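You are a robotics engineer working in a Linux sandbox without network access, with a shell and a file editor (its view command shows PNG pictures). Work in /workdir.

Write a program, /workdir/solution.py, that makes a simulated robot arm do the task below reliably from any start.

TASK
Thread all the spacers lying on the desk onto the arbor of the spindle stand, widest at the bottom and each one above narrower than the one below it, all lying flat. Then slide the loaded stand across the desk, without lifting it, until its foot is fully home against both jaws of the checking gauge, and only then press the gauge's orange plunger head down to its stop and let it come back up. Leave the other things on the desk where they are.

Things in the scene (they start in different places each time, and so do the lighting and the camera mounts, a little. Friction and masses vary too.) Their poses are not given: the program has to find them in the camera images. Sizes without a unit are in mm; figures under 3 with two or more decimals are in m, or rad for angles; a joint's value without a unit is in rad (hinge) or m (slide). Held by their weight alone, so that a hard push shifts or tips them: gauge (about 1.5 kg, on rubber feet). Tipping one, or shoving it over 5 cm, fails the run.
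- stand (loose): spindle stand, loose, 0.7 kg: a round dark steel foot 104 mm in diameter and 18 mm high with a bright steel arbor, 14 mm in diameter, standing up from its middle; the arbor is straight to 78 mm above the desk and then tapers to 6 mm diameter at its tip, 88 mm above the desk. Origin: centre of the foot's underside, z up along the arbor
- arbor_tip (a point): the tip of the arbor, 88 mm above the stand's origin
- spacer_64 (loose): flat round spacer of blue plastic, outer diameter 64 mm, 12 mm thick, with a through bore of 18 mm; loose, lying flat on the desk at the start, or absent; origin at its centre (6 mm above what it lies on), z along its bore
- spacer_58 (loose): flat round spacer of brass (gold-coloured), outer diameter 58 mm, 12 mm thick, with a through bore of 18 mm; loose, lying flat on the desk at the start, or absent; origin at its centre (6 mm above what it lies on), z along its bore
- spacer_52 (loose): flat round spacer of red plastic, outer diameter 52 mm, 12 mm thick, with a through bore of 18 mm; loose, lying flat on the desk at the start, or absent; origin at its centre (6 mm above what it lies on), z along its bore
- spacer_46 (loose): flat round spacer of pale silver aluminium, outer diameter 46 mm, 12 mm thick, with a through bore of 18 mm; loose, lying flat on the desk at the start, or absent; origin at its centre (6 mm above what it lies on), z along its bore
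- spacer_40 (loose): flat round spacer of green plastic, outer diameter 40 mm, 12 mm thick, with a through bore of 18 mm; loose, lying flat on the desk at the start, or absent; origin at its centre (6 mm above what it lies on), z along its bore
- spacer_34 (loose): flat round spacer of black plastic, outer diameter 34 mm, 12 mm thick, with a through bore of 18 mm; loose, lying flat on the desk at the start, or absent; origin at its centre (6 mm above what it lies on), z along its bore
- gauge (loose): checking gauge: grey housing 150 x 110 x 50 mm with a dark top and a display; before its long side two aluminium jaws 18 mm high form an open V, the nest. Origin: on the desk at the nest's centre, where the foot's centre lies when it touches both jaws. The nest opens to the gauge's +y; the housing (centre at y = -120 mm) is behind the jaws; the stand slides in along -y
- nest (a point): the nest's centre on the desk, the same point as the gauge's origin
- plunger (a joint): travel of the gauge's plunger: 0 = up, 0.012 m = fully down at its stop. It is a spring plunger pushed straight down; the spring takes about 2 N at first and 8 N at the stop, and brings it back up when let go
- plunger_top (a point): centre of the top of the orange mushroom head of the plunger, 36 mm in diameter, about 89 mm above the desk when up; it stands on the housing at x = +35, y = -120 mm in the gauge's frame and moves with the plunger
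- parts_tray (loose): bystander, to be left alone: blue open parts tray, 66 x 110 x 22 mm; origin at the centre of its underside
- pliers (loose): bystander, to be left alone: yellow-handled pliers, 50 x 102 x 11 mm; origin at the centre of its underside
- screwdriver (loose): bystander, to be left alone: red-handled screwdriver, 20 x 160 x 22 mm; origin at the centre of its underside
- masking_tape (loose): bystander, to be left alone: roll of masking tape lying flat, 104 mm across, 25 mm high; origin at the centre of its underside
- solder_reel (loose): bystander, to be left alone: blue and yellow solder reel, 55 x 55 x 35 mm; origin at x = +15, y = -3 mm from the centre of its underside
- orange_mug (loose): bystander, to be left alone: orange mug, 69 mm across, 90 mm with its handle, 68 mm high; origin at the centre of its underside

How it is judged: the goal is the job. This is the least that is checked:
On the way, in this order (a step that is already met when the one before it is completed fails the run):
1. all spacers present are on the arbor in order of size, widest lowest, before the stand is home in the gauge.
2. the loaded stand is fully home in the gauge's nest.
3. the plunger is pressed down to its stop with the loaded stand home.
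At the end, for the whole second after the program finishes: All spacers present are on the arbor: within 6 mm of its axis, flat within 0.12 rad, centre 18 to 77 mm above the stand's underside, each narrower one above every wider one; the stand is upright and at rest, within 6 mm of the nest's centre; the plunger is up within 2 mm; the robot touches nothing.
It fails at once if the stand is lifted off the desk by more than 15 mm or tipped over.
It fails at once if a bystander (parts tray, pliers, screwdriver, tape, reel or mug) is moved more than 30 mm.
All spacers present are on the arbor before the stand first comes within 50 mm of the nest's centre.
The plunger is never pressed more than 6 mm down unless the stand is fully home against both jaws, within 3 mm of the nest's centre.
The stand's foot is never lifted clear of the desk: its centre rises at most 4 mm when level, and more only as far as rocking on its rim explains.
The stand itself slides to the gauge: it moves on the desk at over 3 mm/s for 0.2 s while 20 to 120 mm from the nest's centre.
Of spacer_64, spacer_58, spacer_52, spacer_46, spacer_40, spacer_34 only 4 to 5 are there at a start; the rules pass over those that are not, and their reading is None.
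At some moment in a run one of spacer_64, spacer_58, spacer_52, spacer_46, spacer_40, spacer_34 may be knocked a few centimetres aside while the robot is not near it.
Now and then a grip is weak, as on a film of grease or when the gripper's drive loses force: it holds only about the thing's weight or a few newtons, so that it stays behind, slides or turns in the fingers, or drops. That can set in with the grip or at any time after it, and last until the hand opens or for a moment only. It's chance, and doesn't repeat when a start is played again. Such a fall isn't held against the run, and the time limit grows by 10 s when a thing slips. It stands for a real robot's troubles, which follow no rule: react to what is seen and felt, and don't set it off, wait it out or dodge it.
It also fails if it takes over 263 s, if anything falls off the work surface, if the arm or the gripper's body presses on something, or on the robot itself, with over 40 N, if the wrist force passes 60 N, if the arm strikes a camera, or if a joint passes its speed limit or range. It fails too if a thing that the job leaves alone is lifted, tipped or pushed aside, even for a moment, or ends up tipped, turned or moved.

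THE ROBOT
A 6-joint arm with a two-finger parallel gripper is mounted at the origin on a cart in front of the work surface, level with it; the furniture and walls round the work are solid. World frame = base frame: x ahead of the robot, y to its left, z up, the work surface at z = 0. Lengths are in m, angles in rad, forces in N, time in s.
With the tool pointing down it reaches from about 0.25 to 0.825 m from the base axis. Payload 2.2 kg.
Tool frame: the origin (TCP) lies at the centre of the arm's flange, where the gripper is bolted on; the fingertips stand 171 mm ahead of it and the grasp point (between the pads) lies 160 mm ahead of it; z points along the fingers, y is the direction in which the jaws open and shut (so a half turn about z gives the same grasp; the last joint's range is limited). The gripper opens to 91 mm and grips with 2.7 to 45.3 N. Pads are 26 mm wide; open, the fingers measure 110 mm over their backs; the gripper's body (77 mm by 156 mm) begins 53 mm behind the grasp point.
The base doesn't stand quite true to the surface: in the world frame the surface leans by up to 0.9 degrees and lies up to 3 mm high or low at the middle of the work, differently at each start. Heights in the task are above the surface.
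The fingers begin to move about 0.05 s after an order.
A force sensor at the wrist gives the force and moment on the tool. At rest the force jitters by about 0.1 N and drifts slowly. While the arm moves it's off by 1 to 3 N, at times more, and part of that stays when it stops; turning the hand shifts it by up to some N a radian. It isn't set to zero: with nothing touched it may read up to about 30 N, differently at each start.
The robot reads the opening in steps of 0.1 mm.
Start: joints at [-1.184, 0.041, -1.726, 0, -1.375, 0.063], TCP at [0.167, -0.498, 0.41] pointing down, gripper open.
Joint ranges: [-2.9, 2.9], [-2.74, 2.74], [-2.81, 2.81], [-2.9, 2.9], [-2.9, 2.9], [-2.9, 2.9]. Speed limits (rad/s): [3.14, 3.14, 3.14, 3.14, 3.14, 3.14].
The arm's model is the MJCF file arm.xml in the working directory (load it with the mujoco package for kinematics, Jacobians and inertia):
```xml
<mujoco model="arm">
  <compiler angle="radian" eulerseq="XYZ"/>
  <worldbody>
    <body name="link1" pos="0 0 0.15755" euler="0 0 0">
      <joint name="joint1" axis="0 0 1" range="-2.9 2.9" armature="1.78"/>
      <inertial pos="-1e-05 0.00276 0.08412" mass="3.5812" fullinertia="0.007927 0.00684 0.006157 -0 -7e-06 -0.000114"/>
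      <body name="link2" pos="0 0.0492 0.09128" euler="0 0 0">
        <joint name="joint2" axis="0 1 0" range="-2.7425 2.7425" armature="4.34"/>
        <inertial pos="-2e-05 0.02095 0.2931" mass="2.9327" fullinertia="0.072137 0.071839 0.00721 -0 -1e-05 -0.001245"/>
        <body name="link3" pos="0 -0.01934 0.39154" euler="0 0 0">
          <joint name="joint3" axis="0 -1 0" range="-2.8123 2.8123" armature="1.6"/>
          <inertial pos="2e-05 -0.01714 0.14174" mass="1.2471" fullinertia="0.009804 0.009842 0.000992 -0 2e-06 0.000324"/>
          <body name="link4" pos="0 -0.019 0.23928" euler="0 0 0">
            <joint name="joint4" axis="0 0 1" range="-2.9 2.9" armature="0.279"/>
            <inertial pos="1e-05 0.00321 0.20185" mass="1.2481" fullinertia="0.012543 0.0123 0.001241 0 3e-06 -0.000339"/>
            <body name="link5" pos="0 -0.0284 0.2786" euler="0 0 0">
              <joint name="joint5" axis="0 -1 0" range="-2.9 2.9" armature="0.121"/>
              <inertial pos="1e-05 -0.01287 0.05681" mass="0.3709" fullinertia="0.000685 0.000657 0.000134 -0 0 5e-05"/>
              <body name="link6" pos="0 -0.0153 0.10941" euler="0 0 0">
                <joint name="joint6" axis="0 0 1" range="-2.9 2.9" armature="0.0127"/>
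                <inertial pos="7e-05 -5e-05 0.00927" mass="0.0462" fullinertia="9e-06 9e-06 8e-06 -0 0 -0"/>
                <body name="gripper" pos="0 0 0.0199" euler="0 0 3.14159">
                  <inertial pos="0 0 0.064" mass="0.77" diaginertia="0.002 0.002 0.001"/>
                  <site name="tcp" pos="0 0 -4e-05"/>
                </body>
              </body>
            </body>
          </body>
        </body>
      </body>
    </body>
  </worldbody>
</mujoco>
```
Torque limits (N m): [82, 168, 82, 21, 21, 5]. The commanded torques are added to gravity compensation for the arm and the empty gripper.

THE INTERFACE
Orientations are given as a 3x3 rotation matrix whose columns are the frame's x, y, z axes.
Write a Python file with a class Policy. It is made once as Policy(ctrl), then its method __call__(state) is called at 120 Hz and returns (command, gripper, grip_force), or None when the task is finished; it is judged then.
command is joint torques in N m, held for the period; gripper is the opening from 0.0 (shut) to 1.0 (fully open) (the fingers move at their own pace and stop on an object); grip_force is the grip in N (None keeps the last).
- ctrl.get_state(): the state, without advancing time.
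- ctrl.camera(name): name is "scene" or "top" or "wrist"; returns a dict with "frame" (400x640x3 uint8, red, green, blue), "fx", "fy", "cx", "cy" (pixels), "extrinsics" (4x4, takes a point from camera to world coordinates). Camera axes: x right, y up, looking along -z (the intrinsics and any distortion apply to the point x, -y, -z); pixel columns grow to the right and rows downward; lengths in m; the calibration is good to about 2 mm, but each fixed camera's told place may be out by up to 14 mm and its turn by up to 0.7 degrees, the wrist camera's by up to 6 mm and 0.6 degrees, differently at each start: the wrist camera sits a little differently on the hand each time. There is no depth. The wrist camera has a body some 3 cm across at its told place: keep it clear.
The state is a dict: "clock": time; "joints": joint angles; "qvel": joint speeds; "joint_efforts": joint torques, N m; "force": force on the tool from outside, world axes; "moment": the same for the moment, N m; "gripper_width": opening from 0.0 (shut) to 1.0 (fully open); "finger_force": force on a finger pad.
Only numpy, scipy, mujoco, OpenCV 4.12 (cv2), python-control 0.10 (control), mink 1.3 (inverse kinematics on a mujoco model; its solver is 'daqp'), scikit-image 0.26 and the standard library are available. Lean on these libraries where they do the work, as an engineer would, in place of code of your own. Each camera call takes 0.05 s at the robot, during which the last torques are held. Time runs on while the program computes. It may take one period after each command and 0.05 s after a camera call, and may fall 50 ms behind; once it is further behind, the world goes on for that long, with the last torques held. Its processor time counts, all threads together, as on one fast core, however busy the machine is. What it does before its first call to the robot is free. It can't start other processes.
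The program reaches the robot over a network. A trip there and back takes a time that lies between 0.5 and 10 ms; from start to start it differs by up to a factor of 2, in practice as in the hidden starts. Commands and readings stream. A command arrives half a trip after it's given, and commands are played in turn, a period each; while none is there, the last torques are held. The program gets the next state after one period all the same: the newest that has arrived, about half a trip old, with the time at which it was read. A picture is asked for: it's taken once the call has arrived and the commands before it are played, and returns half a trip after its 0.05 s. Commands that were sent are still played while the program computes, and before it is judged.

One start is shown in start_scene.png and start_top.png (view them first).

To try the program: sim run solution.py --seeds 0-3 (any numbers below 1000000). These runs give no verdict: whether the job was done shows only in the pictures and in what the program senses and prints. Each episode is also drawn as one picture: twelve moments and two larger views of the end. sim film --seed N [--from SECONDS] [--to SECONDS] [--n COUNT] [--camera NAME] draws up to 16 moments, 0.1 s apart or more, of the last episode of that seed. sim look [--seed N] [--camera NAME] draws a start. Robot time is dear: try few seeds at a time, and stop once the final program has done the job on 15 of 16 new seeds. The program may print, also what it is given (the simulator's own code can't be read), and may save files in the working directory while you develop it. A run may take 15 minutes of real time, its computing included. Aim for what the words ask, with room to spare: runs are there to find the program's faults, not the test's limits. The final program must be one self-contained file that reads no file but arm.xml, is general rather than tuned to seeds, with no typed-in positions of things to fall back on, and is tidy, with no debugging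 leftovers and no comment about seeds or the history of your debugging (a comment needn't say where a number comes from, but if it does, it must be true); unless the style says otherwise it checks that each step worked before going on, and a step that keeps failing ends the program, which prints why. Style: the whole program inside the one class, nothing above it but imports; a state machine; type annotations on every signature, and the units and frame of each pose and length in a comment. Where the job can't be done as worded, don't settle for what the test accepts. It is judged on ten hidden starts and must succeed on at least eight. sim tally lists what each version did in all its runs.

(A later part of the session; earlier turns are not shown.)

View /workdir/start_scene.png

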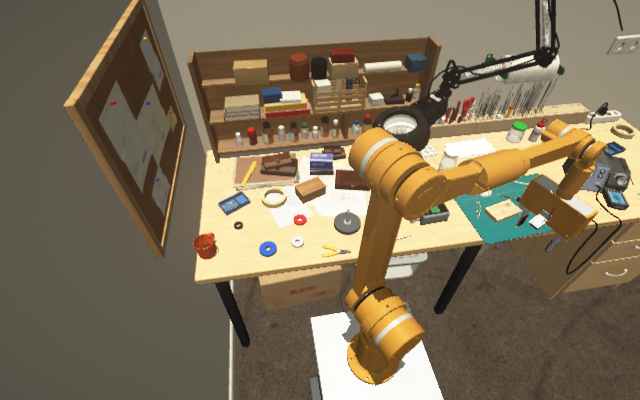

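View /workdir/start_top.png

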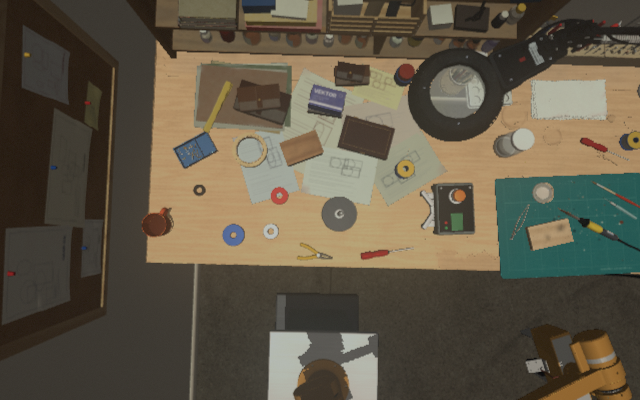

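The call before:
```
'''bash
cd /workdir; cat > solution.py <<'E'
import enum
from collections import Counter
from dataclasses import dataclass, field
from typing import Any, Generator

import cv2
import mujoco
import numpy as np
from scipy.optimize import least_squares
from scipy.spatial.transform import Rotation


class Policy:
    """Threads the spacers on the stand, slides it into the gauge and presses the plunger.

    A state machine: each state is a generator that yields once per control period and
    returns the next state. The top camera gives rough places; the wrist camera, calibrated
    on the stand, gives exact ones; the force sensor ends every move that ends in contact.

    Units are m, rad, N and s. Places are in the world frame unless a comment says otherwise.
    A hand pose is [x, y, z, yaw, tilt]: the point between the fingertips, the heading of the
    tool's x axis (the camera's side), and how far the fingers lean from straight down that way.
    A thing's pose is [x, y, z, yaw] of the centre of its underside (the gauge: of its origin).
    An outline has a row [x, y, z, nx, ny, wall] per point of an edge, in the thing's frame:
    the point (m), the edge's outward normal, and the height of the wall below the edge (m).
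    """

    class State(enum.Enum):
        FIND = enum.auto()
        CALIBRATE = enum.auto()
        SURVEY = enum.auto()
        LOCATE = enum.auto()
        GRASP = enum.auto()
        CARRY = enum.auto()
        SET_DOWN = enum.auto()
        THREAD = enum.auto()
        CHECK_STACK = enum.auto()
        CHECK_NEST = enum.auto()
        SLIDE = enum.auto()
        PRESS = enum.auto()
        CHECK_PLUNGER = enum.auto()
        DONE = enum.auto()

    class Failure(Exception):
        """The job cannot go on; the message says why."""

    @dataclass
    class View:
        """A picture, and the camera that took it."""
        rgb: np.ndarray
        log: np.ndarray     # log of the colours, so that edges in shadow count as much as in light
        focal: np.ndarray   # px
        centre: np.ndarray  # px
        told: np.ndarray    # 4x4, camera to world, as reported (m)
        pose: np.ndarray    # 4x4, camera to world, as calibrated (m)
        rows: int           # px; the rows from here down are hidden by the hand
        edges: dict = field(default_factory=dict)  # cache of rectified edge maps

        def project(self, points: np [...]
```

```text
1 [(0.94, array([ 0.505, -0.008]))] 0.84 [ 0.502 -0.213  0.     0.209] [(0.79, array([0.451, 0.511]))] 64:0.95 58:0.79![ 0.628 -0.223] 58:0.75 58:0.49![ 0.57  -0.339] 52:0.94 40:0.92 34:0.95 34:0.47![ 0.508 -0.009] 1.1
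2 [(0.9, array([ 0.523, -0.005]))] 0.85 [ 0.482 -0.257  0.    -0.105] [(0.76, array([0.43 , 0.484]))] 64:0.88 58:0.78![ 0.624 -0.203] 58:0.67 52:0.90 52:0.70![ 0.508 -0.397] 46:0.84 46:0.62 34:0.95 34:0.48![ 0.526 -0.003] 1.2
3 [(0.95, array([ 0.478, -0.026])), (0.51, array([ 0.892, -0.062]))] 0.8 [ 0.478 -0.269  0.     0.   ] [(0.76, array([0.43 , 0.478]))] 64:0.88 58:0.78![ 0.618 -0.221] 58:0.53![ 0.518 -0.403] 52:0.92 46:0.81 40:0.92 1.1
4 [(0.96, array([ 0.493, -0.014])), (0.53, array([ 0.847, -0.359]))] 0.87 [ 0.486 -0.241  0.    -0.105] [(0.75, array([0.409, 0.505]))] 64:0.92 58:0.76![ 0.604 -0.211] 58:0.57![ 0.512 -0.379] 52:0.93 46:0.74 46:0.52 40:0.90 34:0.96 1.2
5 [(0.94, array([ 0.466, -0.02 ]))] 0.83 [ 0.506 -0.221  0.    -0.105] [(0.78, array([0.433, 0.496]))] 64:0.93 58:0.70![ 0.61  -0.199] 58:0.67 58:0.46![ 0.532 -0.357] 46:0.49 40:0.90 34:0.96 1.3
6 [(0.91, array([ 0.556, -0.005])), (0.51, array([ 0.853, -0.377]))] 0.85 [ 0.49  -0.249  0.    -0.105] [(0.73, array([0.451, 0.496]))] 58:0.71![ 0.608 -0.203] 58:0.67 58:0.49![ 0.518 -0.385] 52:0.92 46:0.70 46:0.49 40:0.90 34:0.96 34:0.51![ 0.554 -0.005] 1.3
7 [(0.95, array([0.505, 0.025])), (0.51, array([ 0.883, -0.353]))] 0.87 [ 0.506 -0.205  0.    -0.105] [(0.76, array([0.442, 0.532]))] 64:0.94 58:0.73![ 0.64  -0.201] 58:0.67 58:0.52![ 0.536 -0.341] 46:0.83 40:0.92 34:0.94 34:0.65![0.504 0.023] 34:0.46![ 0.446 -0.295] 1.4
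8 [(0.94, array([ 0.535, -0.014])), (0.52, array([ 0.859, -0.356]))] 0.84 [ 0.478 -0.209  0.     0.105] [(0.77, array([0.412, 0.493]))] 58:0.79![ 0.602 -0.201] 58:0.72 58:0.51![ 0.532 -0.337] 52:0.91 46:0.52 40:0.89 1.3
9 [(0.95, array([ 0.526, -0.011])), (0.52, array([ 0.853, -0.395]))] 0.85 [ 0.498 -0.277  0.     0.105] [(0.77, array([0.436, 0.484]))] 64:0.94 58:0.78![ 0.604 -0.225] 58:0.70 58:0.56![ 0.552 -0.407] 46:0.47 40:0.85 34:0.96 34:0.54![ 0.53  -0.013] 1.4
10 [(0.94, array([ 0.514, -0.011]))] 0.82 [ 0.518 -0.237  0.    -0.105] [(0.76, array([0.43 , 0.508]))] 58:0.73![ 0.63  -0.191] 58:0.68 58:0.49![ 0.546 -0.375] 52:0.91 52:0.64![ 0.54  -0.375] 40:0.91 34:0.94 34:0.48![ 0.516 -0.009] 1.3
11 [(0.93, array([ 0.451, -0.002]))] 0.9 [ 0.438 -0.257  0.    -0.209] [(0.75, array([0.406, 0.49 ]))] 64:0.93 58:0.77![ 0.596 -0.225] 52:0.92 46:0.46 40:0.88 34:0.92 34:0.63![0.454 0.001] 1.2
12 [(0.94, array([ 0.49, -0.02]))] 0.79 [ 0.458 -0.205  0.    -0.105] [(0.76, array([0.439, 0.511]))] 64:0.88 58:0.78![ 0.602 -0.205] 58:0.65 58:0.46![ 0.482 -0.345] 46:0.72 46:0.46 40:0.92 34:0.96 1.1
13 [(0.93, array([ 0.484, -0.002]))] 0.85 [ 0.522 -0.241  0.    -0.105] [(0.73, array([0.427, 0.484]))] 64:0.92 58:0.78![ 0.64  -0.237] 58:0.75 52:0.92 46:0.49 34:0.94 1.0
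14 [(0.95, array([ 0.505, -0.014]))] 0.8 [ 0.486 -0.265  0.     0.209] [(0.77, array([0.418, 0.493]))] 64:0.94 58:0.75![ 0.594 -0.211] 58:0.68 58:0.54![ 0.552 -0.391] 46:0.51 40:0.91 34:0.96 1.1
15 [(0.95, array([ 0.514, -0.041]))] 0.7 [ 0.502 -0.241  0.    -0.209] [(0.75, array([0.439, 0.502]))] 58:0.70![ 0.616 -0.219] 58:0.60 52:0.94 46:0.65 46:0.45 34:0.95 1.0
16 [(0.95, array([ 0.523, -0.047]))] 0.84 [ 0.486 -0.253  0.     0.   ] [(0.73, array([0.433, 0.478]))] 58:0.76![ 0.622 -0.227] 58:0.49![ 0.526 -0.393] 52:0.94 46:0.74 46:0.46 40:0.90 34:0.97 1.1
17 [(0.96, array([ 0.493, -0.026]))] 0.83 [ 0.514 -0.273  0.     0.   ] [(0.75, array([0.433, 0.487]))] 64:0.88 58:0.80![ 0.634 -0.233] 52:0.93 46:0.87 40:0.89 34:0.94 34:0.55![ 0.494 -0.027] 1.1
18 [(0.91, array([ 0.544, -0.023])), (0.5, array([ 0.856, -0.38 ]))] 0.83 [ 0.474 -0.241  0.    -0.105] [(0.71, array([0.439, 0.484]))] 64:0.91 58:0.78![ 0.608 -0.233] 58:0.52![ 0.498 -0.381] 52:0.94 46:0.77 46:0.50 34:0.95 34:0.58![ 0.548 -0.025] 1.1
19 [(0.92, array([0.487, 0.001])), (0.53, array([ 0.877, -0.047]))] 0.78 [ 0.478 -0.209  0.    -0.105] [(0.73, array([0.415, 0.484]))] 64:0.94 58:0.78![ 0.614 -0.217] 58:0.63 46:0.85 40:0.88 34:0.95 1.1
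20 [(0.91, array([ 0.502, -0.023]))] 0.77 [ 0.482 -0.233  0.     0.   ] [(0.86, array([0.427, 0.508]))] 58:0.77![ 0.62  -0.207] 58:0.72 52:0.89 46:0.85 40:0.86 34:0.58 34:0.50![ 0.502 -0.027] 1.1
21 [(0.94, array([0.496, 0.022]))] 0.82 [ 0.474 -0.225  0.    -0.209] [(0.74, array([0.415, 0.502]))] 58:0.76 58:0.75![ 0.582 -0.191] 58:0.48![ 0.484 -0.359] 52:0.91 40:0.90 34:0.94 1.3
22 [(0.93, array([0.484, 0.004]))] 0.82 [ 0.458 -0.261  0.     0.   ] [(0.76, array([0.421, 0.481]))] 64:0.93 58:0.76![ 0.586 -0.217] 58:0.63 58:0.53![ 0.496 -0.397] 52:0.89 46:0.51 40:0.90 34:0.95 1.3
23 [(0.93, array([0.526, 0.019]))] 0.84 [ 0.494 -0.217  0.    -0.209] [(0.74, array([0.463, 0.514]))] 64:0.91 58:0.77![ 0.612 -0.201] 58:0.56![ 0.51  -0.353] 52:0.91 52:0.48 46:0.88 40:0.82 34:0.96 34:0.52![0.526 0.021] 34:0.46![ 0.426 -0.301] 1.3
24 [(0.95, array([ 0.523, -0.026])), (0.51, array([ 0.88 , -0.392]))] 0.9 [ 0.482 -0.269  0.     0.   ] [(0.75, array([0.439, 0.49 ]))] 64:0.94 58:0.71 58:0.71![ 0.628 -0.237] 46:0.67 46:0.51 34:0.97 1.3
25 [(0.92, array([ 0.466, -0.017]))] 0.83 [ 0.47  -0.257  0.    -0.105] [(0.72, array([0.46 , 0.508]))] 58:0.74![ 0.62  -0.213] 58:0.70 58:0.50![ 0.496 -0.397] 58:0.46 52:0.89 52:0.66![ 0.494 -0.397] 46:0.90 46:0.61 34:0.92 34:0.53![ 0.468 -0.017] 1.3
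26 [(0.93, array([ 0.526, -0.008]))] 0.8 [ 0.474 -0.257  0.     0.105] [(0.76, array([0.427, 0.508])), (0.56, array([0.436, 0.481]))] 64:0.92 58:0.81![ 0.616 -0.207] 58:0.63 58:0.50![ 0.526 -0.389] 52:0.89 52:0.63![ 0.522 -0.389] 46:0.50 40:0.89 34:0.93 1.3
27 [(0.91, array([0.556, 0.013])), (0.51, array([ 0.853, -0.362]))] 0.84 [ 0.502 -0.237  0.    -0.105] [(0.8, array([0.448, 0.511]))] 58:0.78![ 0.606 -0.203] 58:0.47![ 0.53  -0.375] 52:0.94 46:0.74 40:0.90 34:0.96 34:0.53![0.558 0.011] 1.2
28 [(0.96, array([ 0.469, -0.005]))] 0.79 [ 0.514 -0.209  0.    -0.209] [(0.82, array([0.418, 0.523]))] 64:0.94 58:0.78![ 0.63  -0.183] 58:0.73 58:0.51![ 0.53  -0.345] 52:0.95 46:0.83 46:0.53 34:0.96 1.2
29 [(0.94, array([ 0.457, -0.041]))] 0.87 [ 0.442 -0.249  0.    -0.105] [(0.77, array([0.409, 0.49 ]))] 64:0.94 58:0.77![ 0.592 -0.223] 58:0.71 52:0.92 46:0.84 1.1
30 [(0.9, array([ 0.541, -0.005])), (0.5, array([ 0.886, -0.074]))] 0.76 [ 0.478 -0.249  0.     0.   ] [(0.78, array([0.454, 0.484]))] 58:0.72 58:0.71![ 0.61  -0.219] 52:0.92 46:0.62 40:0.84 34:0.84 34:0.53![ 0.544 -0.007] 1.1
```

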